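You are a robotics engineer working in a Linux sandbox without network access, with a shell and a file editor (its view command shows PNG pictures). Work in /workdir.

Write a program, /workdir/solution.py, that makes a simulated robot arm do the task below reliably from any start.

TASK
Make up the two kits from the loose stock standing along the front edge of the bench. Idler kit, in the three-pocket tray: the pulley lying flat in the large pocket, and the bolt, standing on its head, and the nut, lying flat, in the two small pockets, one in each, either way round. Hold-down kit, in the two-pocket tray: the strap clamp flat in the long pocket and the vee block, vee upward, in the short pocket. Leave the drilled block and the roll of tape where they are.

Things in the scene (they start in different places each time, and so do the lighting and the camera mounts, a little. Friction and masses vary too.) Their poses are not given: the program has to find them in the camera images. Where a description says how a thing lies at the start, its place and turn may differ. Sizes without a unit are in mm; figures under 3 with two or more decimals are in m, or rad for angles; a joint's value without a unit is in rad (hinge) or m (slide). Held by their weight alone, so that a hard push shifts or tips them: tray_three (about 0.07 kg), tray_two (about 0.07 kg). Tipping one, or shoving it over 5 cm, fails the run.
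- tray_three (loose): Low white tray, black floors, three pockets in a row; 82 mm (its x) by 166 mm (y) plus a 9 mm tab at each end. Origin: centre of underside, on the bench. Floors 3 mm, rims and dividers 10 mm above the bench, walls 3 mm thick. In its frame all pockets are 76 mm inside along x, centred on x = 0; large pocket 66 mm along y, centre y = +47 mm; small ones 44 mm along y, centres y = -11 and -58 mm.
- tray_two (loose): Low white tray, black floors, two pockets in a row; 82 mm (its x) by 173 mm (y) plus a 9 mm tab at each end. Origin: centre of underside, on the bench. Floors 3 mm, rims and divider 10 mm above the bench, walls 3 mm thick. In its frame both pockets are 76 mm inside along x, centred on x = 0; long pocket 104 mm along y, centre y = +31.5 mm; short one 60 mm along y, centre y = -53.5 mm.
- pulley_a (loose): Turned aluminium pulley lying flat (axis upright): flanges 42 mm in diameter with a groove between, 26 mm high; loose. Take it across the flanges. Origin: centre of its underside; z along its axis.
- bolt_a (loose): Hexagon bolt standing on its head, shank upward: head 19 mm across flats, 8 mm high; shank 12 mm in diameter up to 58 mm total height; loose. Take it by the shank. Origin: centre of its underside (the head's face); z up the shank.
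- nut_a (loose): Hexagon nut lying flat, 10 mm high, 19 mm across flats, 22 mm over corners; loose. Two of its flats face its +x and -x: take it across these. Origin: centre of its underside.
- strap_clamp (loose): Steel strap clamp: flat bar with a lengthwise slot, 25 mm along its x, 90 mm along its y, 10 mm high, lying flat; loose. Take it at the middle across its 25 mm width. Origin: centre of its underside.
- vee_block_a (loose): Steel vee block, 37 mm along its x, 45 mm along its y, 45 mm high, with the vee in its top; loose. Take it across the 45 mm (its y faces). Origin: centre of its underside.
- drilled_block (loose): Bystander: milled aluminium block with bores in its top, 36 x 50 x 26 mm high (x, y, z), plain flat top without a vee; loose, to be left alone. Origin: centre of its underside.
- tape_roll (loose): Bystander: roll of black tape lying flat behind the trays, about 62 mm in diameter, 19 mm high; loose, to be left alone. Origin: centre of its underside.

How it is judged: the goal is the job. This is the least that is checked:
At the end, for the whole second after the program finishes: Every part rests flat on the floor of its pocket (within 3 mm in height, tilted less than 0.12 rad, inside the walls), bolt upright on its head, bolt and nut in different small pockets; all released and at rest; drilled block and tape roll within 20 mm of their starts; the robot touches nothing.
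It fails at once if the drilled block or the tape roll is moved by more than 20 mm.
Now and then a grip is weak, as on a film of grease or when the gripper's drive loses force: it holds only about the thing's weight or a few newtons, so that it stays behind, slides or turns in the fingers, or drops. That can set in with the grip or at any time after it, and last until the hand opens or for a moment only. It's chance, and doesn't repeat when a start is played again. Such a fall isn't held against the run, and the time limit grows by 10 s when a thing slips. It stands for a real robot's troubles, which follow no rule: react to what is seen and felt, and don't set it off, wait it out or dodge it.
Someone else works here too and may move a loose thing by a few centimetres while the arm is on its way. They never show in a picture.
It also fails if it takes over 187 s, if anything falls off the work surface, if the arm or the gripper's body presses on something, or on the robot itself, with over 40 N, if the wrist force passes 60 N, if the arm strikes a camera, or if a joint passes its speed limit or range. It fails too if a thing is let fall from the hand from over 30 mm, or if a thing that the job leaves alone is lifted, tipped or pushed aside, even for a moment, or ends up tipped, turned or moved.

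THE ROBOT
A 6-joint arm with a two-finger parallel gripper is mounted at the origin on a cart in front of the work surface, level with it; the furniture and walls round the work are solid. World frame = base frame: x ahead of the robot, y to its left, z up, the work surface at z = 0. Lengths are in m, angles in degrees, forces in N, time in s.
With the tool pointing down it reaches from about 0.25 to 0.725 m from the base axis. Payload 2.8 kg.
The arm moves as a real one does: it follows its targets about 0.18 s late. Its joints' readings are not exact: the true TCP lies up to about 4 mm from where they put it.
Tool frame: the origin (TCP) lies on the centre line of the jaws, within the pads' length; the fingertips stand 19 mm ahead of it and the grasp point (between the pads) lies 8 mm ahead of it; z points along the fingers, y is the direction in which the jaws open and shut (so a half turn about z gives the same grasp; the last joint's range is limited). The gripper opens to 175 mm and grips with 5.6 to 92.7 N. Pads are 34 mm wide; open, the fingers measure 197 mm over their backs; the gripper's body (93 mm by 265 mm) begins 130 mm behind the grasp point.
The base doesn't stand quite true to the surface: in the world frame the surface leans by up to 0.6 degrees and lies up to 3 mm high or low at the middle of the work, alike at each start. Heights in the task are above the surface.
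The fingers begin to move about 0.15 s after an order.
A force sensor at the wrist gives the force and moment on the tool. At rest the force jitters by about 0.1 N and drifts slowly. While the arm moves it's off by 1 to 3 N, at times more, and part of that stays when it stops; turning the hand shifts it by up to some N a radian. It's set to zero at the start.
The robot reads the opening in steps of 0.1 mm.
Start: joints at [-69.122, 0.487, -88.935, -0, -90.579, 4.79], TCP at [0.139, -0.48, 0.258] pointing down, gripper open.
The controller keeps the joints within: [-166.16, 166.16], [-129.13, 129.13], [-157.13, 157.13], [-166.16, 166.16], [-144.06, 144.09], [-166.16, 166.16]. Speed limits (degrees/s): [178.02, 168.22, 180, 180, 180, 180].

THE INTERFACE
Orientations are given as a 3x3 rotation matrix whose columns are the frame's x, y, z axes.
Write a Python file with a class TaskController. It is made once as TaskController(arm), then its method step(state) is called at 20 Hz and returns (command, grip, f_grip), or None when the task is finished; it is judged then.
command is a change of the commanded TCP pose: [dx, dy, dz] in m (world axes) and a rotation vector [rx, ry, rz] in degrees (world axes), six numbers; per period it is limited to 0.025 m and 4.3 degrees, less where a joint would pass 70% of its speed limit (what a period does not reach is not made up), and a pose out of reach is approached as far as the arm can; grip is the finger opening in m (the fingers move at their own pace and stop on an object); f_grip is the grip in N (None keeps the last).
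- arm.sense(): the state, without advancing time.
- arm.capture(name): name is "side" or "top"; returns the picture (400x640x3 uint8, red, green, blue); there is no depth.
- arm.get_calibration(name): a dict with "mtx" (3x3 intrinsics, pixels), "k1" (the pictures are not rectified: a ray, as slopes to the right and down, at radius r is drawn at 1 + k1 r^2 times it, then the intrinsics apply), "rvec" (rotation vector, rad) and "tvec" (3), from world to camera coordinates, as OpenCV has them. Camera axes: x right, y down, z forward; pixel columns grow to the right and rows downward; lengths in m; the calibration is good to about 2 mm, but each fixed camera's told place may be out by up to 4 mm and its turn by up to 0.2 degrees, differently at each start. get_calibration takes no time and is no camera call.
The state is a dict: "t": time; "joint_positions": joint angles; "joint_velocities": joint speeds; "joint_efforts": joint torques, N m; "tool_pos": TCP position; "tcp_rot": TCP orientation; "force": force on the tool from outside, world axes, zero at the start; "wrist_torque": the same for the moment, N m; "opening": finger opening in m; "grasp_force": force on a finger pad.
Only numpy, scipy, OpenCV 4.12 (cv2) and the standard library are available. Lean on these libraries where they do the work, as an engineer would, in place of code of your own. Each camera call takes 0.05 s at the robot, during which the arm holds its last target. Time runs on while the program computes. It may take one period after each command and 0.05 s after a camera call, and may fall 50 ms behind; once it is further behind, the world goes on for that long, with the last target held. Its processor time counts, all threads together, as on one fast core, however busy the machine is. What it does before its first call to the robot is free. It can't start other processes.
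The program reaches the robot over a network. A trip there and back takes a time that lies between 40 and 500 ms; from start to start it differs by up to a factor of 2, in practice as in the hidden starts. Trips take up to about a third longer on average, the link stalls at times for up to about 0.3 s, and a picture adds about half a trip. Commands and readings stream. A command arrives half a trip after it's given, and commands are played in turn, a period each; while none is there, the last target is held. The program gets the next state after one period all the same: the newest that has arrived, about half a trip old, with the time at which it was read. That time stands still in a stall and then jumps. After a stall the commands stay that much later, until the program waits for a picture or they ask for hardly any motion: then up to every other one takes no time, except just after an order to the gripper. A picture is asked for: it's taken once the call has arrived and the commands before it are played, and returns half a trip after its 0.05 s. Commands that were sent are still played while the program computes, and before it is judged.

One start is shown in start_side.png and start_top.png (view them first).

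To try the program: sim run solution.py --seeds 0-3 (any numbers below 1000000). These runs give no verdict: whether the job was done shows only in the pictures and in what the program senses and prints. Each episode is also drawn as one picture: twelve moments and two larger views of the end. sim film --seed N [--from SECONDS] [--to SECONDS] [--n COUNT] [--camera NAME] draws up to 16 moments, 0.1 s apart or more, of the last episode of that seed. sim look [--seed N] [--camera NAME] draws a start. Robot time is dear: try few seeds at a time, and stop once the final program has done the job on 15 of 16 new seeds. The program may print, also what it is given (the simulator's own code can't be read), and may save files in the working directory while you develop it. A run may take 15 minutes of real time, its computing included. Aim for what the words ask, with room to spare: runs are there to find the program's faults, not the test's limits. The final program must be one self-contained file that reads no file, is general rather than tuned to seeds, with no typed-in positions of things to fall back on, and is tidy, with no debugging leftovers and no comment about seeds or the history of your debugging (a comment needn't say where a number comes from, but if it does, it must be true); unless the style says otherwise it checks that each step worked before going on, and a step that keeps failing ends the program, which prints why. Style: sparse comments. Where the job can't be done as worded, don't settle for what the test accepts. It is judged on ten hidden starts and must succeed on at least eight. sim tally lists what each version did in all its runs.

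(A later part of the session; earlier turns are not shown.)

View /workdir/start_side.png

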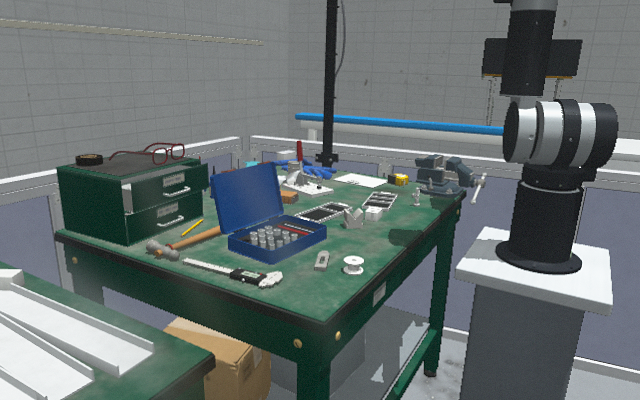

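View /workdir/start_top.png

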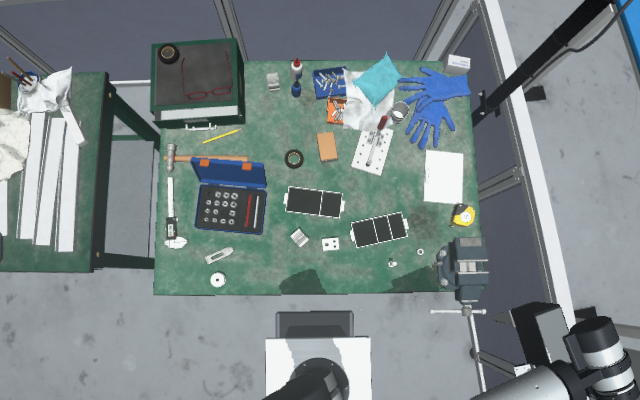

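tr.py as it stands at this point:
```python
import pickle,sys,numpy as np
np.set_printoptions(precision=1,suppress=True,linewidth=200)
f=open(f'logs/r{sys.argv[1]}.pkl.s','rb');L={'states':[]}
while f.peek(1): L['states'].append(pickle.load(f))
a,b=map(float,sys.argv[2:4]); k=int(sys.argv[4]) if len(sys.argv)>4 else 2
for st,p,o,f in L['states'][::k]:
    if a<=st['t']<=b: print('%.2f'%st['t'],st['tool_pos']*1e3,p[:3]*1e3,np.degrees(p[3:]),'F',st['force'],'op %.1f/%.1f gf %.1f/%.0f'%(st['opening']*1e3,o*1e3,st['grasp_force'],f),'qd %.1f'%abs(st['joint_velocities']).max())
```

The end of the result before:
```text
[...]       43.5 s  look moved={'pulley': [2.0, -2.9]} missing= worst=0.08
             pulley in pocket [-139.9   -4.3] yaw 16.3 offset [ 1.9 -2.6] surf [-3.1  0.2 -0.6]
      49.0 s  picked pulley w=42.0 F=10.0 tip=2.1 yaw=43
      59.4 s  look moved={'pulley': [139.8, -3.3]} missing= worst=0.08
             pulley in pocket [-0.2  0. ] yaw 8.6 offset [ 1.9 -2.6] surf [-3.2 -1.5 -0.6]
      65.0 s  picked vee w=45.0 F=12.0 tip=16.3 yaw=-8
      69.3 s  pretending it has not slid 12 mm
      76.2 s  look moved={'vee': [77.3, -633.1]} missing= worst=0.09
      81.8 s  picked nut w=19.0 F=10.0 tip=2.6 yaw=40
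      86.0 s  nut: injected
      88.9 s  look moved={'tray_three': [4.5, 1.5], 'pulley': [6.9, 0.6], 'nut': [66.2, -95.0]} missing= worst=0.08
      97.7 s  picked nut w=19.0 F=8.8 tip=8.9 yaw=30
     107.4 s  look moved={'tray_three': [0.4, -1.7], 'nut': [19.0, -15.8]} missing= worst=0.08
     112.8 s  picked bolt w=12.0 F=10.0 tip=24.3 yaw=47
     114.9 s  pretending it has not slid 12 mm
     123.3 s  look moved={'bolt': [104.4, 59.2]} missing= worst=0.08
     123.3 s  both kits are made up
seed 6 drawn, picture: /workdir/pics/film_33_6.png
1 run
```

```bash
cd /workdir; python3 tr.py 94853 9.5 23.5 4 | cut -c1-150; echo; python3 tr.py 94853 70 74.5 3 | cut -c1-150
```

View /workdir/pics/film_32_5.png

```text
9.55 [456.6  68.8  20. ] [456.5  68.9  18.4] [36.1  0. ] F [-5.3 -3.3  0. ] op 92.0/92.0 gf 0.0/20 qd 0.4
9.74 [456.5  68.8  19.5] [456.5  68.9  17.9] [36.1  0. ] F [-5.  -3.3  0.3] op 92.0/92.0 gf 0.0/20 qd 0.3
9.95 [456.5  68.8  19. ] [456.5  68.9  17.4] [36.1  0. ] F [-5.1 -3.3 -0.1] op 92.0/92.0 gf 0.0/20 qd 0.3
10.15 [456.5  68.8  18.5] [456.5  68.9  16.9] [36.1  0. ] F [-5.  -3.   0.2] op 92.0/92.0 gf 0.0/20 qd 0.3
10.35 [456.5  68.8  18. ] [456.5  68.9  16.4] [36.1  0. ] F [-5.4 -3.  -0. ] op 92.0/92.0 gf 0.0/20 qd 0.2
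10.55 [456.5  68.8  17.5] [456.5  68.9  16. ] [36.1  0. ] F [-5.2 -3.1  0.3] op 92.0/92.0 gf 0.0/20 qd 0.4
10.75 [456.5  68.8  17. ] [456.5  68.9  15.4] [36.1  0. ] F [-5.5 -3.4  0.2] op 92.0/92.0 gf 0.0/20 qd 0.4
10.95 [456.5  68.8  16.5] [456.5  68.9  14.9] [36.1  0. ] F [-5.5 -3.1  0.2] op 92.0/92.0 gf 0.0/20 qd 0.2
11.15 [456.5  68.8  16. ] [456.5  68.9  14.5] [36.1  0. ] F [-5.3 -3.3  0.1] op 92.0/92.0 gf 0.0/20 qd 0.3
11.35 [456.5  68.8  15.8] [456.5  68.9  20.1] [36.1  0. ] F [-6.  -3.3  6.3] op 92.0/92.0 gf 3.1/20 qd 0.1
11.55 [456.6  68.8  15.7] [456.5  68.9  20.1] [36.1  0. ] F [-6.6 -3.5 13.1] op 92.0/92.0 gf 6.3/20 qd 0.1
11.74 [456.6  68.8  15.7] [456.5  68.9  17.6] [36.1  0. ] F [-7.2 -3.6 16.5] op 92.0/89.1 gf 8.1/10 qd 0.1
11.95 [455.2  68.5  16.7] [456.5  68.9  17.6] [36.1  0. ] F [-5.2 -3.5 -0. ] op 92.0/77.3 gf 0.0/10 qd 1.7
12.15 [455.2  68.5  17.1] [456.5  68.9  17.6] [36.1  0. ] F [-5.1 -3.3  0. ] op 92.0/65.5 gf 0.0/10 qd 0.3
12.35 [455.8  68.6  17.5] [456.5  68.9  17.6] [36.1  0. ] F [-5.2 -3.5  0.2] op 84.1/53.7 gf 0.0/10 qd 0.1
12.54 [456.   68.6  17.6] [456.5  68.9  17.6] [36.1  0. ] F [-5.3 -3.7  0.4] op 73.0/41.9 gf 0.0/10 qd 0.1
12.75 [456.1  68.7  17.7] [456.5  68.9  17.6] [36.1  0. ] F [-5.2 -3.3  0.1] op 60.6/0.0 gf 0.0/10 qd 0.1
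12.95 [456.1  68.7  17.8] [456.5  68.9  17.6] [36.1  0. ] F [-5.2 -3.3  0.3] op 48.8/0.0 gf 0.0/10 qd 0.2
13.14 [456.4  68.9  17.9] [456.5  68.9  17.6] [36.1  0. ] F [-5.3 -3.3 -0.2] op 41.3/0.0 gf 10.0/10 qd 0.2
13.35 [456.5  68.9  17.9] [456.5  68.9  18.2] [36.1  0. ] F [-5.3 -3.4 -0.3] op 41.3/0.0 gf 10.0/10 qd 0.1
13.54 [456.5  68.9  17.9] [456.5  68.9  28.8] [36.1  0. ] F [-5.3 -3.4 -0. ] op 41.3/0.0 gf 10.0/10 qd 0.1
13.75 [456.5  68.9  17.9] [456.5  68.9  46.4] [36.1  0. ] F [-5.2 -3.5 -0.9] op 41.3/0.0 gf 10.0/10 qd 0.1
13.95 [457.6  69.2  22.2] [456.5  68.9  60. ] [36.1  0. ] F [-5.4 -3.2 -1.6] op 41.3/0.0 gf 10.0/10 qd 7.4
14.15 [457.2  69.1  37. ] [456.5  68.9  61.9] [36.2  0. ] F [-5.1 -3.  -0.2] op 41.3/0.0 gf 10.0/10 qd 10.8
14.35 [457.2  69.1  53.5] [456.5  68.9  61.9] [42.1  0. ] F [-5.1 -3.4 -0. ] op 41.3/0.0 gf 10.0/10 qd 8.4
14.55 [456.9  69.   61.1] [456.5  68.9  61.9] [55.9  0. ] F [-5.3 -3.3 -0.4] op 41.3/0.0 gf 10.0/10 qd 2.0
14.75 [456.3  68.9  61.7] [456.5  68.9  61.9] [70.3  0. ] F [-5.5 -3.4 -0.8] op 41.3/0.0 gf 10.0/10 qd 29.2
14.95 [456.3  69.   61.8] [456.5  68.9  61.9] [84.7  0. ] F [-5.5 -4.4 -1.1] op 41.3/0.0 gf 10.0/10 qd 63.8
15.15 [456.3  69.   61.8] [456.5  68.9  61.9] [99.1  0. ] F [-4.4 -4.1 -0.8] op 41.3/0.0 gf 10.0/10 qd 71.2
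15.35 [456.3  69.1  61.9] [456.5  68.9  61.9] [113.5   0. ] F [-4.6 -5.7 -0.4] op 41.3/0.0 gf 10.0/10 qd 72.0
15.55 [456.3  69.1  62. ] [456.5  68.9  61.9] [124.6   0. ] F [-3.8 -6.2 -1.6] op 41.3/0.0 gf 10.0/10 qd 72.2
15.75 [456.3  69.1  62. ] [456.5  68.9  61.9] [126.1   0. ] F [-2.8 -7.1 -0.8] op 41.3/0.0 gf 10.0/10 qd 72.1
15.94 [456.4  69.1  62.1] [456.5  68.9  61.9] [126.1   0. ] F [-3.  -7.1 -0.6] op 41.3/0.0 gf 10.0/10 qd 55.9
16.15 [456.4  69.1  62.1] [456.5  68.9  61.9] [126.1   0. ] F [-2.2 -6.9 -0.7] op 41.3/0.0 gf 10.0/10 qd 13.8
16.35 [456.5  69.1  62.2] [456.5  68.9  61.9] [126.1   0. ] F [-2.  -6.9 -0.7] op 41.3/0.0 gf 10.0/10 qd 1.8
16.55 [456.5  69.1  62.2] [456.5  68.9  60.7] [126.1   0. ] F [-1.6 -7.1 -0.5] op 41.3/0.0 gf 10.0/10 qd 0.2
16.75 [456.5  69.2  62.2] [456.5  68.9  52.3] [126.1   0. ] F [-1.6 -7.1 -0.7] op 41.3/0.0 gf 10.0/10 qd 0.1
16.95 [456.5  69.2  62.2] [456.5  68.9  41.3] [126.1   0. ] F [-1.7 -6.8 -0.6] op 41.3/0.0 gf 10.0/10 qd 0.1
17.05 [456.5  69.2  62.2] [456.5  68.9  30.4] [126.1   0. ] F [-2.  -7.  -0.1] op 41.3/0.0 gf 10.0/10 qd 0.4
17.35 [456.6  69.2  48.8] [456.5  68.9  22. ] [126.1   0. ] F [-1.9 -6.6 -1.7] op 41.3/0.0 gf 10.0/10 qd 4.9
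17.55 [456.8  69.2  42.7] [456.5  68.9  20.8] [126.1   0. ] F [-1.2 -6.8 -0.6] op 41.3/0.0 gf 10.0/10 qd 5.4
17.75 [456.5  69.   32.5] [456.5  68.9  20.8] [126.1   0. ] F [-1.2 -7.1 -0.8] op 41.3/0.0 gf 10.0/10 qd 6.6
17.95 [456.2  68.8  23.6] [456.5  68.9  20.8] [126.1   0. ] F [-1.9 -6.9 -1.2] op 41.3/0.0 gf 10.0/10 qd 3.4
18.15 [456.5  68.8  21.4] [456.5  68.9  20. ] [126.1   0. ] F [-1.6 -7.  -0.8] op 41.3/0.0 gf 10.0/10 qd 0.5
18.34 [456.7  68.9  21.3] [456.5  68.9  19.8] [126.1   0. ] F [-2.1 -7.  -0.6] op 41.3/0.0 gf 10.0/10 qd 0.1
18.55 [456.6  68.9  21.1] [456.5  68.9  19.5] [126.1   0. ] F [-1.5 -6.9 -0.6] op 41.3/0.0 gf 10.0/10 qd 0.6
18.75 [456.4  68.8  20.2] [456.5  68.9  18.6] [126.1   0. ] F [-1.7 -6.9 -0.7] op 41.3/0.0 gf 10.0/10 qd 0.2
18.95 [456.5  68.8  20. ] [456.5  68.9  18.5] [126.1   0. ] F [-1.9 -6.9 -0.5] op 41.3/0.0 gf 10.0/10 qd 0.1
19.15 [456.5  68.8  19.4] [456.5  68.9  17.9] [126.1   0. ] F [-1.9 -6.8 -0.7] op 41.3/0.0 gf 10.0/10 qd 0.6
19.34 [456.5  68.8  18.8] [456.5  68.9  17.3] [126.1   0. ] F [-1.4 -6.8 -0.7] op 41.3/0.0 gf 10.0/10 qd 0.1
19.55 [456.6  68.8  18.6] [456.5  68.9  17. ] [126.1   0. ] F [-1.4 -6.7 -0.6] op 41.3/0.0 gf 10.0/10 qd 0.3
19.75 [456.5  68.8  17.9] [456.5  68.9  16.3] [126.1   0. ] F [-1.6 -6.5  1.2] op 41.3/0.0 gf 10.0/10 qd 0.3
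19.95 [456.6  68.9  17.6] [456.5  68.9  16. ] [126.1   0. ] F [-1.6 -6.8  1. ] op 41.3/0.0 gf 10.0/10 qd 0.3
20.15 [456.6  68.9  17.1] [456.5  68.9  15.6] [126.1   0. ] F [-1.5 -6.4  1.3] op 41.3/0.0 gf 10.0/10 qd 0.5
20.35 [456.6  68.8  16.6] [456.5  68.9  15. ] [126.1   0. ] F [-1.6 -6.7  1.4] op 41.3/0.0 gf 10.0/10 qd 0.3
20.55 [456.6  68.8  16.2] [456.5  68.9  14.6] [126.1   0. ] F [-1.7 -6.9  1.2] op 41.3/0.0 gf 10.0/10 qd 0.3
20.75 [456.6  68.8  15.8] [456.5  68.9  15.8] [126.1   0. ] F [-2.  -6.4  7.5] op 41.3/0.0 gf 13.1/10 qd 0.2
20.95 [456.7  68.9  15.8] [456.5  68.9  15.8] [126.1   0. ] F [-2.3 -6.9 11.2] op 41.3/47.3 gf 15.0/10 qd 0.1
21.15 [456.7  68.9  15.7] [456.5  68.9  15.8] [126.1   0. ] F [-2.5 -6.7 14.5] op 41.3/47.3 gf 16.6/10 qd 0.1
21.35 [457.1  69.   15.8] [456.5  68.9  15.8] [126.1   0. ] F [-0.1  0.7 13.4] op 42.4/47.3 gf 6.4/10 qd 1.1
21.55 [458.7  70.   15.9] [456.5  68.9  16.3] [126.1   0. ] F [ 4.7  6.3 15.7] op 47.0/47.3 gf 7.9/10 qd 0.1
21.74 [458.7  70.   15.9] [456.5  68.9  25.3] [126.1   0. ] F [ 4.4  6.5 16.3] op 47.2/47.3 gf 8.0/10 qd 0.1
21.95 [458.7  70.   15.9] [456.5  68.9  39.7] [126.1   0. ] F [ 4.6  6.5 15.9] op 47.2/47.3 gf 7.9/10 qd 0.1
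22.15 [455.9  69.2  16.4] [456.5  68.9  45.8] [126.1   0. ] F [-2.  -7.6 -0.3] op 47.3/47.3 gf 0.0/10 qd 7.5
22.35 [455.2  68.7  28.6] [456.5  68.9  49.8] [126.1   0. ] F [-2.5 -7.1  0.1] op 47.3/47.3 gf 0.0/10 qd 8.8
22.55 [456.9  69.   42.3] [456.5  68.9  77.7] [126.1   0. ] F [-1.8 -6.4  0.5] op 47.3/47.3 gf 0.0/10 qd 4.8
22.75 [456.3  68.8  46. ] [456.5  68.9  99.5] [126.1   0. ] F [-1.6 -6.8 -0.7] op 47.3/47.3 gf 0.0/10 qd 2.9
22.95 [455.6  68.6  58.6] [455.8  68.6 101.1] [125.6   0. ] F [-2.  -6.5 -1.9] op 47.3/47.3 gf 0.0/10 qd 15.4
23.15 [457.5  69.   87.8] [443.1  63.9 105.6] [117.   0.] F [-2.3 -7.2  0.6] op 47.3/47.3 gf 0.0/10 qd 13.8
23.35 [457.   68.8  99.9] [421.9  56.1 112.9] [102.7   0. ] F [-1.8 -7.   0.5] op 47.3/47.3 gf 0.0/10 qd 2.9

70.12 [ 474.  -279.8   81.5] [ 474.  -280.2   76.4] [-94.4   0. ] F [ 1.1 -0.8 -3.7] op 45.0/0.0 gf 12.0/12 qd 0.4
70.27 [ 474.  -280.1   81.3] [ 474.  -280.2   68.5] [-94.4   0. ] F [ 1.  -0.6 -3.2] op 45.0/0.0 gf 12.0/12 qd 0.2
70.42 [ 473.8 -280.2   81.1] [ 474.  -280.2   60.1] [-94.4   0. ] F [ 1.  -0.8 -3.3] op 45.0/0.0 gf 12.0/12 qd 0.4
70.56 [ 473.8 -280.3   79.9] [ 474.  -280.2   51.8] [-94.4   0. ] F [ 0.6 -0.7 -2.5] op 45.0/0.0 gf 12.0/12 qd 3.3
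70.72 [ 474.6 -280.7   73.2] [ 474.  -280.2   43.5] [-94.4   0. ] F [ 0.5 -0.8 -3.4] op 45.0/0.0 gf 12.0/12 qd 6.0
70.87 [ 473.9 -280.4   64.2] [ 474.  -280.2   35.6] [-94.4   0. ] F [ 0.7 -0.9 -4. ] op 45.0/0.0 gf 12.0/12 qd 6.5
71.02 [ 473.9 -280.4   55.8] [ 474.  -280.2   31.4] [-94.4   0. ] F [ 1.2 -0.6 -3.5] op 45.0/0.0 gf 12.0/12 qd 6.5
71.16 [ 474.  -280.4   47.9] [ 474.  -280.2   31. ] [-94.4   0. ] F [ 1.3 -0.3 -3.6] op 45.0/0.0 gf 12.0/12 qd 6.3
71.32 [ 474.  -280.4   39.8] [ 474.  -280.2   31. ] [-94.4   0. ] F [-2.7  1.1 23.6] op 45.0/0.0 gf 12.0/12 qd 2.4
71.47 [ 474.5 -280.8   36.4] [ 474.  -280.2   31. ] [-94.4   0. ] F [-2.7  0.5 19.7] op 45.0/0.0 gf 12.0/12 qd 4.4
71.62 [ 475.  -281.1   34.4] [ 474.  -280.2   31. ] [-94.4   0. ] F [-2.7 -0.5 20.4] op 45.0/0.0 gf 12.0/12 qd 0.6
71.77 [ 475.  -281.1   34.1] [ 474.  -280.2   31. ] [-94.4   0. ] F [-3.1 -0.7 21.5] op 45.0/0.0 gf 12.0/12 qd 0.1
71.92 [ 475.  -281.1   34.1] [ 474.  -280.2   31. ] [-94.4   0. ] F [-3.3 -0.4 21.3] op 45.0/0.0 gf 12.0/12 qd 0.1
72.07 [ 475.  -281.1   34.1] [ 474.  -280.2   31. ] [-94.4   0. ] F [-3.3 -0.5 21.3] op 45.0/0.0 gf 12.0/12 qd 0.2
72.22 [ 475.  -281.1   34.1] [ 474.  -280.2   31. ] [-94.4   0. ] F [-3.4 -0.5 21.2] op 45.0/0.0 gf 12.0/12 qd 0.1
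72.37 [ 475.  -281.1   34.1] [ 474.  -280.2   34.1] [-94.4   0. ] F [-3.1 -0.3 21.3] op 45.0/0.0 gf 12.0/12 qd 0.0
72.52 [ 475.  -281.1   34.1] [ 474.  -280.2   34.1] [-94.4   0. ] F [-3.3 -0.3 21.3] op 45.0/49.0 gf 12.0/12 qd 0.1
72.67 [ 475.  -281.1   34.1] [ 474.  -280.2   34.1] [-94.4   0. ] F [-3.2 -0.6 21.5] op 45.0/51.0 gf 12.0/12 qd 0.2
72.82 [ 475.  -281.1   34.1] [ 474.  -280.2   34.1] [-94.4   0. ] F [-3.3 -0.6 21.2] op 45.0/51.0 gf 12.0/12 qd 0.1
72.97 [ 474.8 -280.9   33.8] [ 474.  -280.2   34.1] [-94.4   0. ] F [1.4 0.5 1.5] op 46.7/51.0 gf 0.0/12 qd 0.5
73.12 [ 474.8 -280.9   33.8] [ 474.  -280.2   34.7] [-94.4   0. ] F [ 1.3 -0.4  0.3] op 50.6/51.0 gf 0.0/12 qd 0.1
73.26 [ 474.7 -280.8   33.8] [ 474.  -280.2   41.1] [-94.4   0. ] F [ 1.1 -0.5 -0. ] op 50.9/51.0 gf 0.0/12 qd 0.8
73.42 [ 474.1 -280.6   33.7] [ 474.  -280.2   53.1] [-94.4   0. ] F [ 0.7 -0.3  0.3] op 50.9/51.0 gf 0.0/12 qd 0.4
73.57 [ 473.5 -280.3   33.8] [ 474.  -280.2   64. ] [-94.4   0. ] F [ 1.1 -0.3 -0.3] op 50.9/51.0 gf 0.0/12 qd 1.3
73.71 [ 472.  -279.5   36.3] [ 474.  -280.2   67.8] [-94.4   0. ] F [ 1.2 -0.7 -1.6] op 50.9/51.0 gf 0.4/12 qd 4.8
73.87 [ 472.6 -279.8   47.3] [ 474.  -280.2   69.1] [-94.4   0. ] F [ 1.2 -0.6  0.3] op 50.9/51.0 gf 0.0/12 qd 8.5
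74.02 [ 473.9 -280.5   59.7] [ 474.  -280.2   81.3] [-94.4   0. ] F [ 1.  -0.2  0.7] op 50.9/51.0 gf 0.0/12 qd 7.1
74.17 [ 474.1 -280.6   66.4] [ 474.  -280.2   97.4] [-94.4   0. ] F [ 0.9 -0.5  0.8] op 50.9/51.0 gf 0.0/12 qd 2.8
74.32 [ 473.6 -280.3   68.3] [ 474.  -280.2  100.9] [-94.4   0. ] F [ 1.1 -0.4 -0.4] op 50.9/51.0 gf 0.0/12 qd 2.8
74.46 [ 473.1 -280.1   75. ] [ 470.8 -275.8  102. ] [-92.9   0. ] F [ 1.5 -0.5 -0.6] op 50.9/51.0 gf 0.0/12 qd 9.4
```

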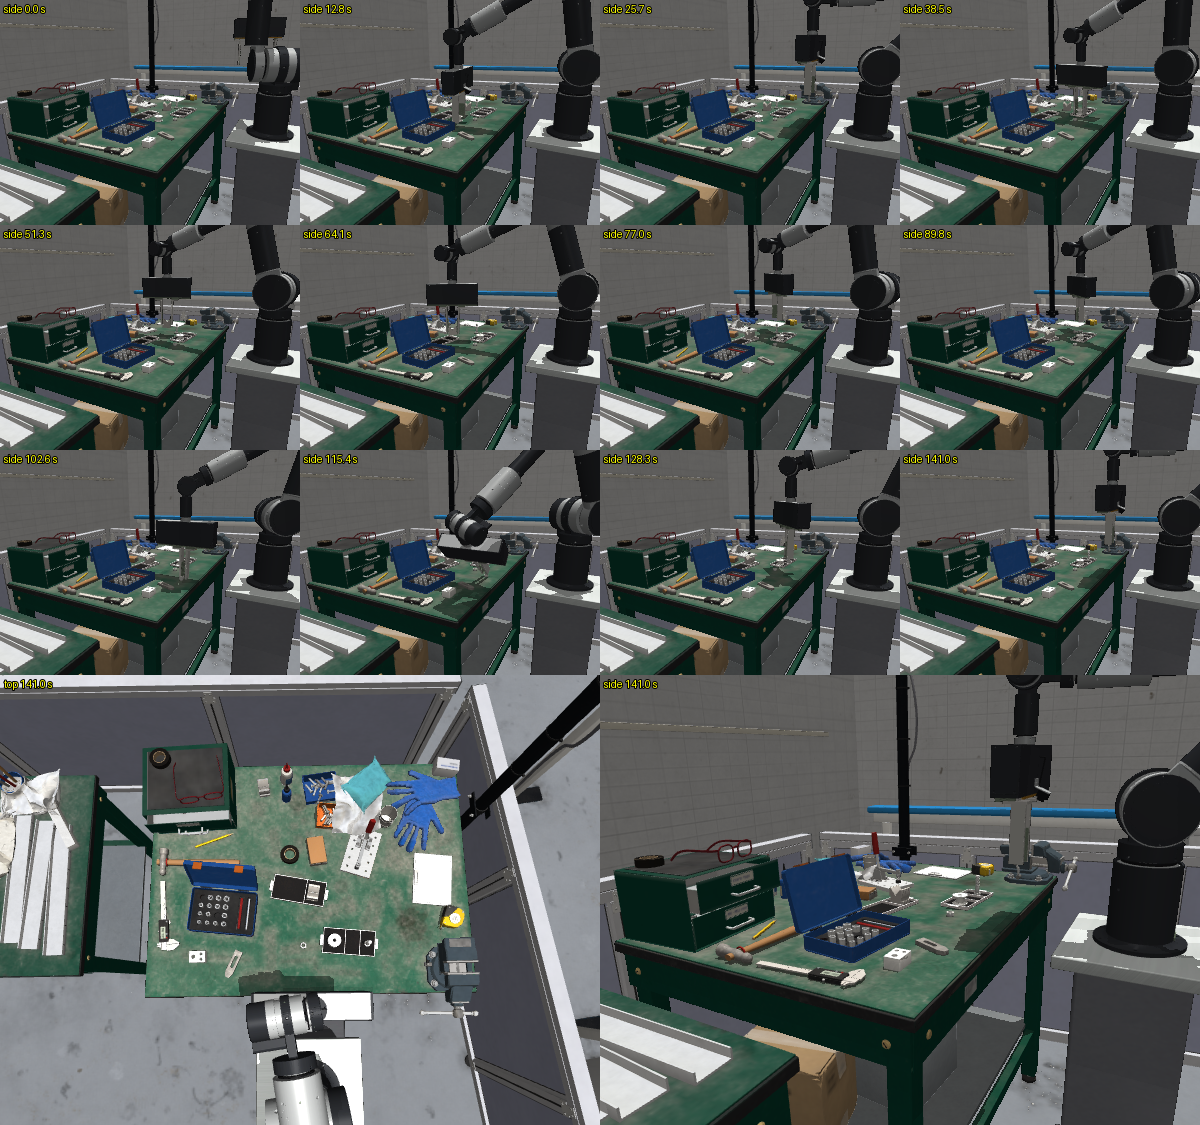

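```bash
cd /workdir; python3 tr.py 94853 38.5 41 3 | cut -c1-150; echo; python3 tr.py 94848 19 21.5 4 | cut -c1-150; sed -n '/^# -* planning/,$p' solution.py
```

```text
38.55 [458.3  66.5  19.5] [458.3  66.4  18. ] [123.9   0. ] F [-2.2 -6.7 -0.6] op 41.4/0.0 gf 10.0/10 qd 0.4
38.70 [458.3  66.5  19. ] [458.3  66.4  17.4] [123.9   0. ] F [-1.9 -6.9 -0.7] op 41.4/0.0 gf 10.0/10 qd 0.5
38.85 [458.3  66.3  18.5] [458.3  66.4  16.9] [123.9   0. ] F [-1.7 -6.8 -0.7] op 41.4/0.0 gf 10.0/10 qd 0.3
39.00 [458.3  66.3  18.3] [458.3  66.4  16.8] [123.9   0. ] F [-2.1 -6.8 -0.5] op 41.4/0.0 gf 10.0/10 qd 0.2
39.14 [458.3  66.3  18. ] [458.3  66.4  16.4] [123.9   0. ] F [-1.9 -6.8 -0.3] op 41.4/0.0 gf 10.0/10 qd 0.5
39.30 [458.4  66.3  17.8] [458.3  66.4  17.9] [123.9   0. ] F [-3.1 -7.6  7.7] op 41.4/0.0 gf 10.0/10 qd 0.1
39.45 [458.4  66.3  17.8] [458.3  66.4  17.9] [123.9   0. ] F [-4.1 -7.9 10.4] op 41.4/47.4 gf 10.0/10 qd 0.2
39.59 [458.4  66.3  17.8] [458.3  66.4  17.9] [123.9   0. ] F [-4.4 -7.6 13. ] op 41.4/47.4 gf 10.0/10 qd 0.1
39.75 [458.4  66.3  17.8] [458.3  66.4  17.9] [123.9   0. ] F [-4.2 -7.6 12.7] op 41.4/47.4 gf 10.0/10 qd 0.1
39.90 [458.3  66.4  17.7] [458.3  66.4  17.9] [123.9   0. ] F [-1.3 -6.9  0.5] op 45.0/47.4 gf 0.0/10 qd 0.2
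40.05 [458.3  66.4  17.7] [458.3  66.4  18.4] [123.9   0. ] F [-1.8 -7.1  0.1] op 47.3/47.4 gf 0.0/10 qd 0.1
40.20 [458.3  66.4  17.6] [458.3  66.4  24.4] [123.9   0. ] F [-1.9 -6.9  0.2] op 47.4/47.4 gf 0.0/10 qd 0.1
40.34 [458.3  66.4  17.6] [458.3  66.4  35.7] [123.9   0. ] F [-2.  -6.8 -0.2] op 47.4/47.4 gf 0.0/10 qd 0.1
40.50 [458.3  66.4  17.6] [458.3  66.4  44.1] [123.9   0. ] F [-2.  -6.9  0.1] op 47.4/47.4 gf 0.0/10 qd 0.0
40.65 [456.3  65.9  20. ] [458.3  66.4  45.8] [123.9   0. ] F [-1.9 -6.8 -1.1] op 47.4/47.4 gf 0.0/10 qd 6.5
40.80 [457.4  66.1  30.3] [458.3  66.4  49.7] [123.9   0. ] F [-1.7 -7.1 -0. ] op 47.4/47.4 gf 0.0/10 qd 8.6
40.95 [458.6  66.4  40.8] [458.3  66.4  69. ] [123.9   0. ] F [-1.5 -7.4  0.8] op 47.4/47.4 gf 0.0/10 qd 5.9

19.18 [505.7  54.3  19.6] [505.8  54.4  17.9] [95.7  0. ] F [ 1.1 -4.7 -0.3] op 41.3/0.0 gf 10.0/10 qd 0.3
19.38 [505.8  54.3  19.5] [505.8  54.4  17.7] [95.7  0. ] F [ 1.3 -4.6 -0.5] op 41.3/0.0 gf 10.0/10 qd 0.2
19.57 [505.8  54.3  18.8] [505.8  54.4  17.1] [95.7  0. ] F [ 1.4 -4.7 -0.4] op 41.3/0.0 gf 10.0/10 qd 0.5
19.77 [505.7  54.3  18.2] [505.8  54.4  16.4] [95.7  0. ] F [ 1.6 -4.9 -0.3] op 41.3/0.0 gf 10.0/10 qd 0.2
19.98 [505.8  54.3  17.9] [505.8  54.4  16.2] [95.7  0. ] F [ 1.4 -4.9 -0.3] op 41.3/0.0 gf 10.0/10 qd 0.3
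20.18 [505.8  54.3  17.6] [505.8  54.4  17.6] [95.7  0. ] F [ 0.4 -5.7  7.3] op 41.3/0.0 gf 10.0/10 qd 0.1
20.38 [505.8  54.3  17.5] [505.8  54.4  17.6] [95.7  0. ] F [-0.6 -5.6 11.1] op 41.3/47.3 gf 10.0/10 qd 0.1
20.57 [505.9  54.3  17.5] [505.8  54.4  17.6] [95.7  0. ] F [-0.4 -6.  12.7] op 41.3/47.3 gf 10.0/10 qd 0.1
20.77 [505.9  54.3  17.5] [505.8  54.4  17.6] [95.7  0. ] F [ 2.2 -5.5  2.7] op 41.6/47.3 gf 0.6/10 qd 1.7
20.98 [505.8  54.3  17.4] [505.8  54.4  18.2] [95.7  0. ] F [ 1.3 -4.8  0.3] op 47.0/47.3 gf 0.0/10 qd 0.2
21.18 [505.8  54.3  17.4] [505.8  54.4  27.7] [95.7  0. ] F [ 1.4 -4.9  0.5] op 47.3/47.3 gf 0.0/10 qd 0.2
21.38 [505.8  54.3  17.4] [505.8  54.4  41.9] [95.7  0. ] F [ 1.4 -4.8  0.3] op 47.3/47.3 gf 0.0/10 qd 0.1
# ---------------------------------------------------------------- planning

TIP = 19 * MM
PAD = 34 * MM
FINGER = 11 * MM
FLOOR = 3 * MM
RIM = 10 * MM
CRUISE = 85 * MM
PARKED = 150 * MM
OVER_RIM = RIM + 3 * MM
WRIST_RANGE = np.radians(140)
PARKS = [(0.27, 0.0), (0.15, 0.24), (0.17, -0.22)]


@dataclass(frozen=True)
class Part:
    tray: str
    pockets: tuple
    width: float
    tip_height: float
    yaws: tuple
    grip: float
    speed: float


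# The grips are light, so that a part slides in the fingers before it can press hard on anything.
ANY_YAW = tuple(range(0, 360, 15))
PARTS = {
    "pulley": Part("tray_three", (0,), 42 * MM, 1.8 * MM, ANY_YAW, 10, 0.25),
    "clamp": Part("tray_two", (0,), 25 * MM, 2.2 * MM, (90, 270), 11, 0.25),
    "vee": Part("tray_two", (1,), 45 * MM, 16 * MM, (0, 180), 12, 0.25),
    "nut": Part("tray_three", (1, 2), 19 * MM, 2.2 * MM, tuple(range(30, 360, 60)), 10, 0.25),
    "bolt": Part("tray_three", (2, 1), 12 * MM, 24 * MM, ANY_YAW, 10, 0.18),
}
BOLT_ON_ITS_SIDE = Part("tray_three", (), 12 * MM, 1.5 * MM, (0, 180), 16, 0.25)


def handling(name, seen):
    return BOLT_ON_ITS_SIDE if seen.shape is FALLEN_BOLT else PARTS[name]


def filled(size_x, size_y, x=0.0, y=0.0, step=3 * MM):
    xs, ys = (np.linspace(-s / 2, s / 2, int(s / step) + 2) for s in (size_x, size_y))
    return np.stack(np.meshgrid(xs + x, ys + y), -1).reshape(-1, 2)


def finger_prints(width, gap):
    """The ground that the fingers cover as they close a gap on either side of a thing."""
    return np.vstack([filled(PAD, gap + FINGER, 0, side * (width + gap + FINGER) / 2) for side in (-1, 1)])


BODY_PRINT = np.vstack([filled(0.093, 0.265, step=0.006), filled(0.04, 0.05, -0.066, step=0.006)])


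def wrist_angle(xy, yaw):
    """The last joint's angle with the tool pointing down."""
    return np.arctan2(xy[1], xy[0]) + np.arcsin(0.042 / np.linalg.norm(xy)) - yaw


def usable_yaws(xy, yaws):
    return [y for yaw in yaws for y in wrap(yaw) + np.array([-2, 0, 2]) * np.pi
            if abs(wrist_angle(xy, y)) < WRIST_RANGE]


class BenchMap:
    """The heights of what stands on the bench, on a grid."""
    CELL = 2 * MM
    CORNER = np.array([0.1, -0.6])
    SIZE = 380, 600
    CLUTTER_HEIGHT = 55 * MM

    def __init__(self, camera, clutter, lid, bench):
        xy = np.indices(self.SIZE).reshape(2, -1).T * self.CELL + self.CORNER

        def grid_of(mask, z):
            pixels = camera.project(np.c_[xy, np.full(len(xy), z)]).reshape(*self.SIZE, 2)
            return cv2.remap(np.uint8(mask), np.float32(pixels), None, cv2.INTER_NEAREST) > 0

        self.clutter = grid_of(clutter, 0.0)
        lid = grid_of(lid, 0.16)
        self.lid_room = self.room(lid) - self.room(~lid)
        self.edge_room = self.room(~grid_of(bench, 0.0))
        self.clutter_room = self.room(self.clutter)
        self.heights = np.zeros(self.SIZE, np.float32)

    def draw(self, things, without=None):
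        self.heights = np.float32(self.clutter * self.CLUTTER_HEIGHT)
        for name, seen in things.items():
            if name == without:
                continue
            layer = np.zeros_like(self.heights)
            cells = np.int32((seen.corners[:, 1::-1] - self.CORNER[::-1]) / self.CELL * 16)
            if name in TRAYS:
                for shade, piece in zip(seen.shape.shades, seen.shape.slices):
                    cv2.fillConvexPoly(layer, cells[piece], FLOOR if shade else RIM, shift=4)
            else:
                cv2.fillConvexPoly(layer, cv2.convexHull(cells), seen.shape.height + seen.lift, shift=4)
            self.heights = np.maximum(self.heights, layer)

    def room(self, occupied):
        return cv2.distanceTransform(np.uint8(~occupied), cv2.DIST_L2, 5) * self.CELL

    def at(self, grid, xy):
        cells = np.clip(np.round((xy - self.CORNER) / self.CELL).astype(int), 0, np.array(self.SIZE) - 1)
        return grid[cells[..., 0], cells[..., 1]]

    def crowding(self, xy, yaw):
        """By how much the gripper's body would come too near the lid."""
        return max(12 * MM - self.at(self.lid_room, BODY_PRINT @ turn(yaw).T + xy).min(), 0)

    def route(self, start, goal, radius, laden):
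        """Waypoints, at most one turn, round the clutter, and the highest thing near the way."""
        vias = np.vstack([(start + goal) / 2, filled(0.35, 0.7, 0.47, 0, step=0.04)])
        u = np.linspace(0, 1, 40)[:, None, None]
        paths = np.concatenate([start + (vias - start) * u, vias + (goal - vias) * u])
        steps = np.linalg.norm(np.gradient(paths, axis=0), axis=2)
        reach = np.linalg.norm(paths, axis=2)
        toll = 1 + 400 * np.maximum(radius + 0.03 - self.at(self.clutter_room, paths), 0)
        toll += 400 * (np.maximum(0.265 - reach, 0) + np.maximum(reach - 0.69, 0))
        if laden:
            toll += 600 * np.maximum(0.05 - self.at(self.edge_room, paths), 0)
            toll += 100 * np.maximum(radius + 0.02 - self.at(self.room(self.heights > 1.5 * RIM), paths), 0)
        costs = (steps * toll).sum(0)
        costs[1:] += 0.1
        best = costs.argmin()
        near = np.concatenate([paths[:, best, None] + ring((radius + 0.015) * k, corners=32) for k in (0.3, 0.65, 1)], 1)
        return ([vias[best], goal] if best else [goal]), float(self.at(self.heights, near).max())


class LinearField:
    """Kalman estimate of quantities that vary linearly over the bench."""

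    def __init__(self, count, offset_sd, slope_sd):
        self.count = count
        self.mean = np.zeros(3 * count)
        self.cov = np.diag(np.tile([offset_sd, slope_sd, slope_sd], count) ** 2)

    def basis(self, xy):
        return np.kron(np.eye(self.count), [1, xy[0] - 0.48, xy[1]])

    def at(self, xy):
        return self.basis(xy) @ self.mean

    def sd(self, xy):
        basis = self.basis(xy)
        return np.sqrt(np.diag(basis @ self.cov @ basis.T).max())

    def update(self, basis, measured, noise_sd):
        """Takes in a measurement, unless it is an outlier; says whether it did."""
        surprise = measured - basis @ self.mean
        weight = np.linalg.inv(basis @ self.cov @ basis.T + noise_sd ** 2 * np.eye(len(basis)))
        if surprise @ weight @ surprise > 14:
            return False
        gain = self.cov @ basis.T @ weight
        self.mean += gain @ surprise
        self.cov -= gain @ basis @ self.cov
        return True


# ---------------------------------------------------------------- motion

class Setback(Exception):
    """A step went wrong in a way that another look and another try may mend."""


class Dropped(Setback):
    pass


class GiveUp(Exception):
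    pass


def attitude(yaw, tilt):
    return Rotation.from_euler("ZXY", [yaw, np.pi, tilt])


class Hand:
    """Motions as generators that yield one command a period; a pose is (x, y, z, yaw, tilt)."""
    PERIOD = 0.05

    def __init__(self, state):
        self.state = state
        x_axis = state["tcp_rot"][:, 0]
        self.pose = np.r_[state["tool_pos"], np.arctan2(x_axis[1], x_axis[0]), 0.0]
        self.rotation = Rotation.from_matrix(state["tcp_rot"])
        self.opening, self.force = state["opening"], 20.0
        self.held_width = None

    @property
    def push(self):
        return self.state["force"][2]

    def command(self, pose):
        rotation = attitude(*pose[3:])
        change = np.r_[pose[:3] - self.pose[:3], (rotation * self.rotation.inv()).as_rotvec(degrees=True)]
        self.pose, self.rotation = np.array(pose), rotation
        yield change
        if self.held_width is not None and self.state["opening"] < min(self.held_width - 4 * MM, 0.7 * self.held_width):
            self.held_width = None
            raise Dropped("the part slipped out of the fingers")

    def wait(self, seconds):
        for _ in range(round(seconds / self.PERIOD)):
            yield from self.command(self.pose)

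    def move(self, xy=None, z=None, yaw=None, tilt=None, speed=0.35, limit=30):
        start, goal = self.pose.copy(), self.pose.copy()
        for index, value in ((slice(0, 2), xy), (2, z), (3, yaw), (4, tilt)):
            if value is not None:
                goal[index] = value
        distance, angle = np.linalg.norm((goal - start)[:3]), np.linalg.norm((goal - start)[3:])
        ramp = 8
        periods = int(np.ceil(max(distance / speed, angle / np.radians(75)) / self.PERIOD)) + 1
        rates = np.convolve(np.ones(periods), np.hanning(ramp + 2)[1:-1])
        force = self.state["force"]
        for u in np.cumsum(rates) / rates.sum():
            yield from self.command(start + (goal - start) * u)
            if goal[2] <= start[2] and np.linalg.norm(self.state["force"] - force) > limit:
                yield from self.recoil()
                raise Setback("the hand met something on its way")

    def recoil(self):
        """Takes the target straight back to just above where the arm was stopped."""
        goal = np.r_[self.state["tool_pos"] + [0, 0, 3 * MM], self.pose[3:]]
        for pose in np.linspace(self.pose, goal, int(np.linalg.norm(goal - self.pose) / 0.015) + 2)[1:]:
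            yield from self.command(pose)

    def settle(self, unloaded=np.inf):
        """Waits until the arm rests at its target, or on something."""
        for _ in range(60):
            yield from self.command(self.pose)
            error = np.linalg.norm(self.state["tool_pos"] - self.pose[:3])
            turned = (Rotation.from_matrix(self.state["tcp_rot"]) * self.rotation.inv()).magnitude()
            arrived = error < 2.5 * MM or (error < 8 * MM and self.push - unloaded > 5)
            if arrived and turned < 0.01 and np.abs(self.state["joint_velocities"]).max() < 1.0:
                return
        raise Setback("the arm did not reach its target")

    def feel_down(self, lowest, unloaded, expected_below=np.inf):
        """Creeps down to a contact and returns its height, or None if there is none.

        The target leads the newest reading by so little that the stiff arm cannot press hard,
        however late that reading is. Above expected_below only a lasting resistance counts.
        """
        give = np.linalg.norm(self.pose[:2]) / 5600  # m per N
        stuck = 0
        while True:
            z, pose = self.state["tool_pos"][2], self.pose.copy()
            target = max(z - 28 * give, min(z - 19 * give, expected_below))
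            pose[2] = np.clip(target, pose[2] - 0.4 * MM, pose[2])
            touching = self.push - unloaded > 2.5
            stuck = stuck + 1 if touching and pose[2] > self.pose[2] - 0.02 * MM else 0
            if (touching and z < expected_below) or stuck > 14:
                pose[2] = z
                yield from self.command(pose)
                return z
            if z < lowest:
                return None
            yield from self.command(pose)

    def ease_off(self, height):
        """Rises a little from a contact, first by more, since the joints stick."""
        z, pose = self.pose[2], self.pose.copy()
        for lift in [height + 2.5 * MM] * 5 + [height] * 3:
            pose[2] = z + lift
            yield from self.command(pose)

    def set_fingers(self, opening, speed=None):
        if speed:
            count = int(abs(opening - self.opening) / speed / self.PERIOD) + 1
            for self.opening in np.linspace(self.opening, opening, count + 1)[1:]:
                yield from self.command(self.pose)
        self.opening = opening

    def await_fingers(self):
        for _ in range(60):
            if abs(self.state["opening"] - self.opening) < 1 * MM:
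                return
            yield from self.command(self.pose)

    def close(self, width, force):
        """Closes gently on a thing and returns the opening at which the fingers stop."""
        self.force = force
        yield from self.set_fingers(max(width - 6 * MM, 0.0), speed=0.06)
        self.opening = 0.0
< truncated lines 317-436 >
...):
        """Refines the camera-to-arm offset from where the part last put down turns out to be.

        The jaws centred it across the pads; along them it kept its distance from the TCP.
        """
        if self.last_move:
            grasp, xy, yaw = self.last_move
            carried = np.outer(turn(yaw)[:, 0], turn(grasp.yaw)[:, 0])
            measured = self.things[grasp.name].pose[:2] - xy - carried @ (grasp.seen.pose[:2] - grasp.xy)
            self.offset.update(self.offset.basis(xy) - carried @ self.offset.basis(grasp.xy), measured, 0.9 * MM)
        self.last_move = None

    def side_view(self):
        """A side picture, and its pixels that show the hand or what it holds, there or where it stood."""
        hidden = self.side.outline_mask(self.hand.outline())
        if self.hand.held_width is not None:
            seen, pose = self.grasp.seen, self.hand.pose
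            held = placed(seen.shape.points, np.r_[pose[:2], seen.pose[2] + pose[3] - self.grasp.yaw],
                          pose[2] - TIP - self.grasp.tip_height)
            hidden |= grow(self.side.outline_mask(held) | self.side.outline_mask(seen.corners), 5)
        return self.arm.capture("side"), hidden

    def look_again_if_moved(self, look):
        """Checks the things round the hand in the side camera; if one seems moved, looks and returns True."""
        (before, hidden_before), (now, hidden) = self.side_before, self.side_view()
        held = self.hand.held_width is not None and self.grasp.name
        near = {name: seen for name, seen in self.things.items() if name != held
                and np.linalg.norm(seen.pose[:2] - self.hand.pose[:2]) < seen.shape.radius + 0.08}
        moved = [name for name, seen in near.items()
                 if side_change(self.side, before, now, seen, hidden | hidden_before) > 0.08]
        if moved:
            self.say(f"looking again for {', '.join(moved)}")
            yield from look()
            if all(np.linalg.norm(self.things[name].pose[:2] - near[name].pose[:2]) < 2 * MM for name in moved):
                self.side_before = now, hidden
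        return bool(moved)

    def pocket_of(self, name):
        """The pocket of its own tray that a part stands in, clear of the walls, or None."""
        seen, tray = self.things[name], self.things[PARTS[name].tray]
        corners = (seen.corners[:, :2] - tray.pose[:2]) @ turn(tray.pose[2]) / MM
        for pocket in PARTS[name].pockets:
            y, size = POCKETS[PARTS[name].tray][pocket]
            if seen.shape is SHAPES[name] and (np.abs(corners - [0, y]) < [37.5, size / 2 - 0.5]).all():
                return pocket
        return None

    def is_home(self, name):
        pocket = self.pocket_of(name)
        return pocket is not None and not (name == "bolt" and pocket == self.pocket_of("nut"))

    def pocket_centre(self, name):
        """The centre of the emptiest pocket that suits a part."""
        part = PARTS[name]
        tray = self.things[part.tray]
        centres = [tray.pose[:2] + turn(tray.pose[2])[:, 1] * POCKETS[part.tray][k][0] * MM for k in part.pockets]
        area = filled(0.06, 0.034) @ turn(tray.pose[2]).T
        return min(centres, key=lambda xy: (self.map.at(self.map.heights, area + xy) > 1.1 * RIM).sum())

    # ---- moving about

    def for_arm(self, xy):
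        return xy[:2] - self.offset.at(xy)

    def tcp_height(self, xy, tip_height):
        return self.surface.at(xy)[0] + tip_height + TIP

    def height_doubt(self, xy):
        return 0.7 * MM + 2.5 * self.surface.sd(xy)

    def rise(self, tip_height, speed=0.25):
        z = self.tcp_height(self.hand.pose, tip_height)
        if z > self.hand.pose[2] + 2 * MM:
            yield from self.hand.move(z=z, speed=speed)

    def follow(self, waypoints, z, yaw, speed):
        lengths = np.linalg.norm(np.diff([self.hand.pose[:2], *waypoints], axis=0), axis=1) + 1e-6
        start = self.hand.pose.copy()
        for xy, u in zip(waypoints, np.cumsum(lengths) / lengths.sum()):
            height, heading = start[2:4] + ([z, yaw] - start[2:4]) * u
            limit = WRIST_RANGE + 0.05
            heading = np.clip(heading, wrist_angle(xy, limit), wrist_angle(xy, -limit))
            yield from self.hand.move(xy, height, heading, speed=speed)

    def travel(self, xy, yaw, tip_height=CRUISE):
        yield from self.rise(CRUISE)
        waypoints, _ = self.map.route(self.hand.pose[:2], xy, 0.05, laden=False)
        yield from self.follow(waypoints, self.tcp_height(xy, tip_height), yaw, 0.35)

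    def carry(self, grasp, xy, yaw):
        """Carries a part high enough that it clears everything even if it slides down in the fingers."""
        part, shape = handling(grasp.name, grasp.seen), grasp.seen.shape
        radius = max(shape.radius, np.hypot(PAD / 2, part.width / 2 + FINGER))
        waypoints, highest = self.map.route(self.hand.pose[:2], xy, radius, laden=True)
        tip_height = max(highest, RIM) + shape.height + 10 * MM
        yield from self.rise(tip_height, speed=0.1)
        yield from self.follow(waypoints, self.tcp_height(xy, tip_height), yaw, part.speed)

    def back_off(self, name):
        """Frees the hand; a part that is still held goes back to where it came from."""
        if self.hand.held_width is not None:
            try:
                yield from self.carry(self.grasp, self.grasp.xy, self.grasp.yaw)
                yield from self.set_down(self.grasp, self.grasp.seen.lift)
            except Dropped as reason:
                self.say(f"{name}: {reason}")
        if self.hand.opening == 0:
            yield from self.hand.release(4 * MM)
        self.last_move = None
        yield from self.rise(CRUISE + RIM, speed=0.15)
        if self.hand.pose[4]:
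            yield from self.hand.move(tilt=0.0)

    # ---- picking and placing

    def on_rim(self, seen):
        hull = cv2.convexHull(np.float32(seen.corners[:, :2]))[:, 0]
        edges = np.linspace(hull, np.roll(hull, 1, axis=0), 30)
        return self.map.at(self.map.heights, edges).max() > FLOOR + 1 * MM

    def choose_grasp(self, name, then_turn, high):
        """The yaw, opening and fingertip height that leave the fingers most room, and that room."""
        seen = self.things[name]
        part, xy = handling(name, seen), seen.pose[:2]
        self.map.draw(self.things, without=name)
        enough = 9 * MM + 2 * self.offset.sd(xy)
        heights = [seen.lift + (OVER_RIM if high else part.tip_height)]
        if heights[0] < OVER_RIM and (self.on_rim(seen) or seen.shape.height > 2.5 * RIM):
            heights.append(OVER_RIM)
        options = []
        for tip_height in heights:
            room = self.map.room(self.map.heights > max(tip_height - 2.5 * MM, FLOOR + 1 * MM))

            def free(yaw, gap):
                return self.map.at(room, finger_prints(part.width, gap) @ turn(yaw).T + xy).min()

            for yaw in usable_yaws(xy, seen.pose[2] + np.radians(part.yaws)):
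                cost = 2 * self.map.crowding(xy, yaw) + 1 * MM * abs(yaw - np.pi / 4)
                if tip_height > heights[0]:
                    cost += 0.6 * enough
                if then_turn:
                    cost += max(enough - free(yaw + np.pi / 2, 3 * MM), 0)
                    cost += 2 * self.map.crowding(xy, yaw + np.pi / 2)
                    cost += abs(wrist_angle(xy, yaw + np.pi / 2)) > WRIST_RANGE
                for gap in np.arange(3, 26, 2) * MM:
                    clear = min(free(yaw, gap), gap)
                    merit = min(clear, enough) + 0.05 * clear - 0.01 * gap - cost
                    options.append((merit, yaw, part.width + 2 * gap, tip_height, clear))
        return max(options)[1:]

    def approach(self, name, then_turn, high):
        """Brings the open hand over a part, making sure that things are still where they were seen."""
        for _ in range(4):
            yaw, self.hand.opening, tip_height, room = self.choose_grasp(name, then_turn, high)
            yield from self.travel(self.for_arm(self.things[name].pose), yaw)
            if not (yield from self.look_again_if_moved(self.survey)):
                yield from self.hand.await_fingers()
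                return tip_height, room
        raise Setback("things do not stay where they were seen")

    def lower_fingers(self, seen, tip_height, room):
        """Goes down fast through what is surely free, and by feel through the rest."""
        hand = self.hand
        xy = hand.pose[:2].copy()
        doubt = self.height_doubt(xy)
        free_above = (seen.lift if room > 4 * MM else seen.shape.height + RIM / 2) + doubt
        yield from hand.move(z=self.tcp_height(xy, max(tip_height, free_above)), speed=0.12)
        if tip_height >= free_above:
            return
        yield from hand.settle()
        lowest = tip_height if tip_height > RIM else seen.lift - 2 * doubt
        z = yield from hand.feel_down(self.tcp_height(xy, lowest), hand.push)
        if z is not None:
            if z > self.tcp_height(xy, max(seen.lift + seen.shape.height - 3 * MM, tip_height)):
                raise Setback("a finger came down on something")
            if room > 4 * MM and not seen.lift:
                self.surface.update(self.surface.basis(xy), z - TIP, 0.5 * MM)
            yield from hand.ease_off(min(tip_height - seen.lift, 2.2 * MM))

    def take_hold(self, part, level):
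        width = yield from self.hand.close(part.width, part.grip)
        if not -2 * MM < width - part.width < (1.5 if level else 7) * MM:
            raise Setback(f"the fingers closed at {width / MM:.1f} mm")
        if self.hand.state["grasp_force"] < 0.6 * part.grip:
            raise Setback("the grip is weak")
        self.hand.held_width = part.width

    def pick(self, name, then_turn=False, high=False):
        hand = self.hand
        tip_height, room = yield from self.approach(name, then_turn, high)
        seen, xy = self.things[name], hand.pose[:2].copy()
        level = not self.on_rim(seen)
        yield from self.lower_fingers(seen, tip_height, room)
        yield from self.take_hold(handling(name, seen), level)
        tip_height = hand.state["tool_pos"][2] - self.tcp_height(xy, seen.lift)
        self.grasp = Grasp(name, seen, xy, hand.pose[3], tip_height, level)
        return self.grasp

    def set_down(self, grasp, floor):
        """Lowers a part until it rests, which rights it if it has slid or turned, and lets go."""
        hand = self.hand
        xy = hand.pose[:2].copy()
        doubt = self.height_doubt(xy)
        resting = self.tcp_height(xy, floor + grasp.tip_height)
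        safe = max(resting + doubt + 1 * MM, self.tcp_height(xy, RIM + doubt if floor else 0.0))
        yield from hand.settle()
        unloaded = hand.push
        yield from hand.move(z=safe, speed=0.06)
        yield from hand.settle(unloaded)
        if abs(hand.push - unloaded) < 2:
            unloaded = hand.push
        z = yield from hand.feel_down(resting - doubt - RIM, unloaded, resting + doubt)
        if z is None:
            raise Setback("it met nothing to rest on")
        if grasp.level and abs(z - resting) < doubt:
            self.surface.update(self.surface.basis(xy), z - TIP - floor - grasp.tip_height, 1 * MM)
            self.last_move = grasp, xy, hand.pose[3]
        yield from hand.wait(0.1)
        yield from hand.release(3 * MM if grasp.tip_height < RIM else 7 * MM)
        yield from hand.move(z=self.tcp_height(xy, floor + grasp.seen.shape.height + 4 * MM), speed=0.1)

    def turn_in_place(self, name):
        """Puts a part back a quarter turn round, which reveals the offset between camera and arm."""
        grasp = yield from self.pick(name, then_turn=True)
        yield from self.carry(grasp, grasp.xy, grasp.yaw + np.pi / 2)
        yield from self.set_down(grasp, grasp.seen.lift)

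    def stand_bolt_up(self):
        """Lays the bolt down in the clear, takes it with the hand leaning one way and leans the hand the other."""
        hand = self.hand
        grasp = yield from self.pick("bolt")
        spots = filled(0.12, 0.24, 0.41, 0, step=0.01)
        room = self.map.room(self.map.heights > 0)
        tall_room = self.map.room(self.map.heights > 1.5 * RIM)
        rooms = [self.map.at(room, spots)] + [self.map.at(tall_room, spots + [0, y]) + 0.03 for y in (-0.14, 0.14)]
        spot = spots[np.min(rooms, axis=0).argmax()]
        yaw = np.copysign(np.pi / 2, grasp.yaw)
        yield from self.carry(grasp, spot, yaw)
        yield from self.set_down(grasp, 0.0)

        sense = np.sign(np.cos(grasp.yaw - grasp.seen.pose[2]))
        spot = spot + 6 * MM * sense * turn(yaw)[:, 0]
        corner = (TIP + PAD / 2) * np.sqrt(0.5) - TIP
        hand.opening = 32 * MM
        yield from hand.move(spot, tilt=-sense * np.radians(45))
        yield from hand.move(z=self.tcp_height(spot, corner + self.height_doubt(spot) + 1 * MM), speed=0.06)
        yield from hand.settle()
        yield from hand.feel_down(self.tcp_height(spot, corner - 5 * MM), hand.push)
        yield from hand.ease_off(1 * MM)
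        yield from self.take_hold(BOLT_ON_ITS_SIDE, level=False)
        upright = replace(grasp.seen, shape=SHAPES["bolt"], lift=0.0)
        self.grasp = Grasp("bolt", upright, spot, yaw, 41 * MM - TIP, level=False)
        yield from self.rise(50 * MM, speed=0.1)
        yield from hand.move(tilt=sense * np.radians(49))
        yield from self.set_down(self.grasp, 0.0)
        yield from self.back_off("bolt")

    def placing(self, name, skews):
        """The centre of a part's pocket, and the hand's yaw there: jaws across the tray, but for a skew."""
        self.map.draw(self.things, without=name)
        centre = self.pocket_centre(name)
        across = self.things[PARTS[name].tray].pose[2] + np.array([0.5, 1.5]) * np.pi
        options = [(200 * self.map.crowding(centre, yaw) + 3 * abs(skew) + 0.3 * abs(yaw - self.hand.pose[3]), yaw)
                   for skew in np.radians(skews) for yaw in usable_yaws(centre, across + skew)]
        return centre, min(options)[1]

    def stow(self, name):
        # Held above the rim, the round pulley can go in at a yaw that keeps the gripper's body off the lid.
        high = name == "pulley" and self.map.crowding(*self.placing(name, [0])) > 4 * MM
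        grasp = yield from self.pick(name, high=high)

        def look_past_part():
            yield from self.carry(grasp, np.array([0.335, 0.15 if centre[1] < 0.03 else -0.15]), 0.0)
            self.look()

        for _ in range(4):
            centre, yaw = self.placing(name, range(-40, 41, 10) if high else [0])
            slack = turn(grasp.yaw)[:, 0] @ (self.for_arm(grasp.seen.pose) - grasp.xy)
            yield from self.carry(grasp, self.for_arm(centre) - slack * turn(yaw)[:, 0], yaw)
            if not (yield from self.look_again_if_moved(look_past_part)):
                return (yield from self.set_down(grasp, FLOOR))
        raise Setback("things do not stay where they were seen")
```

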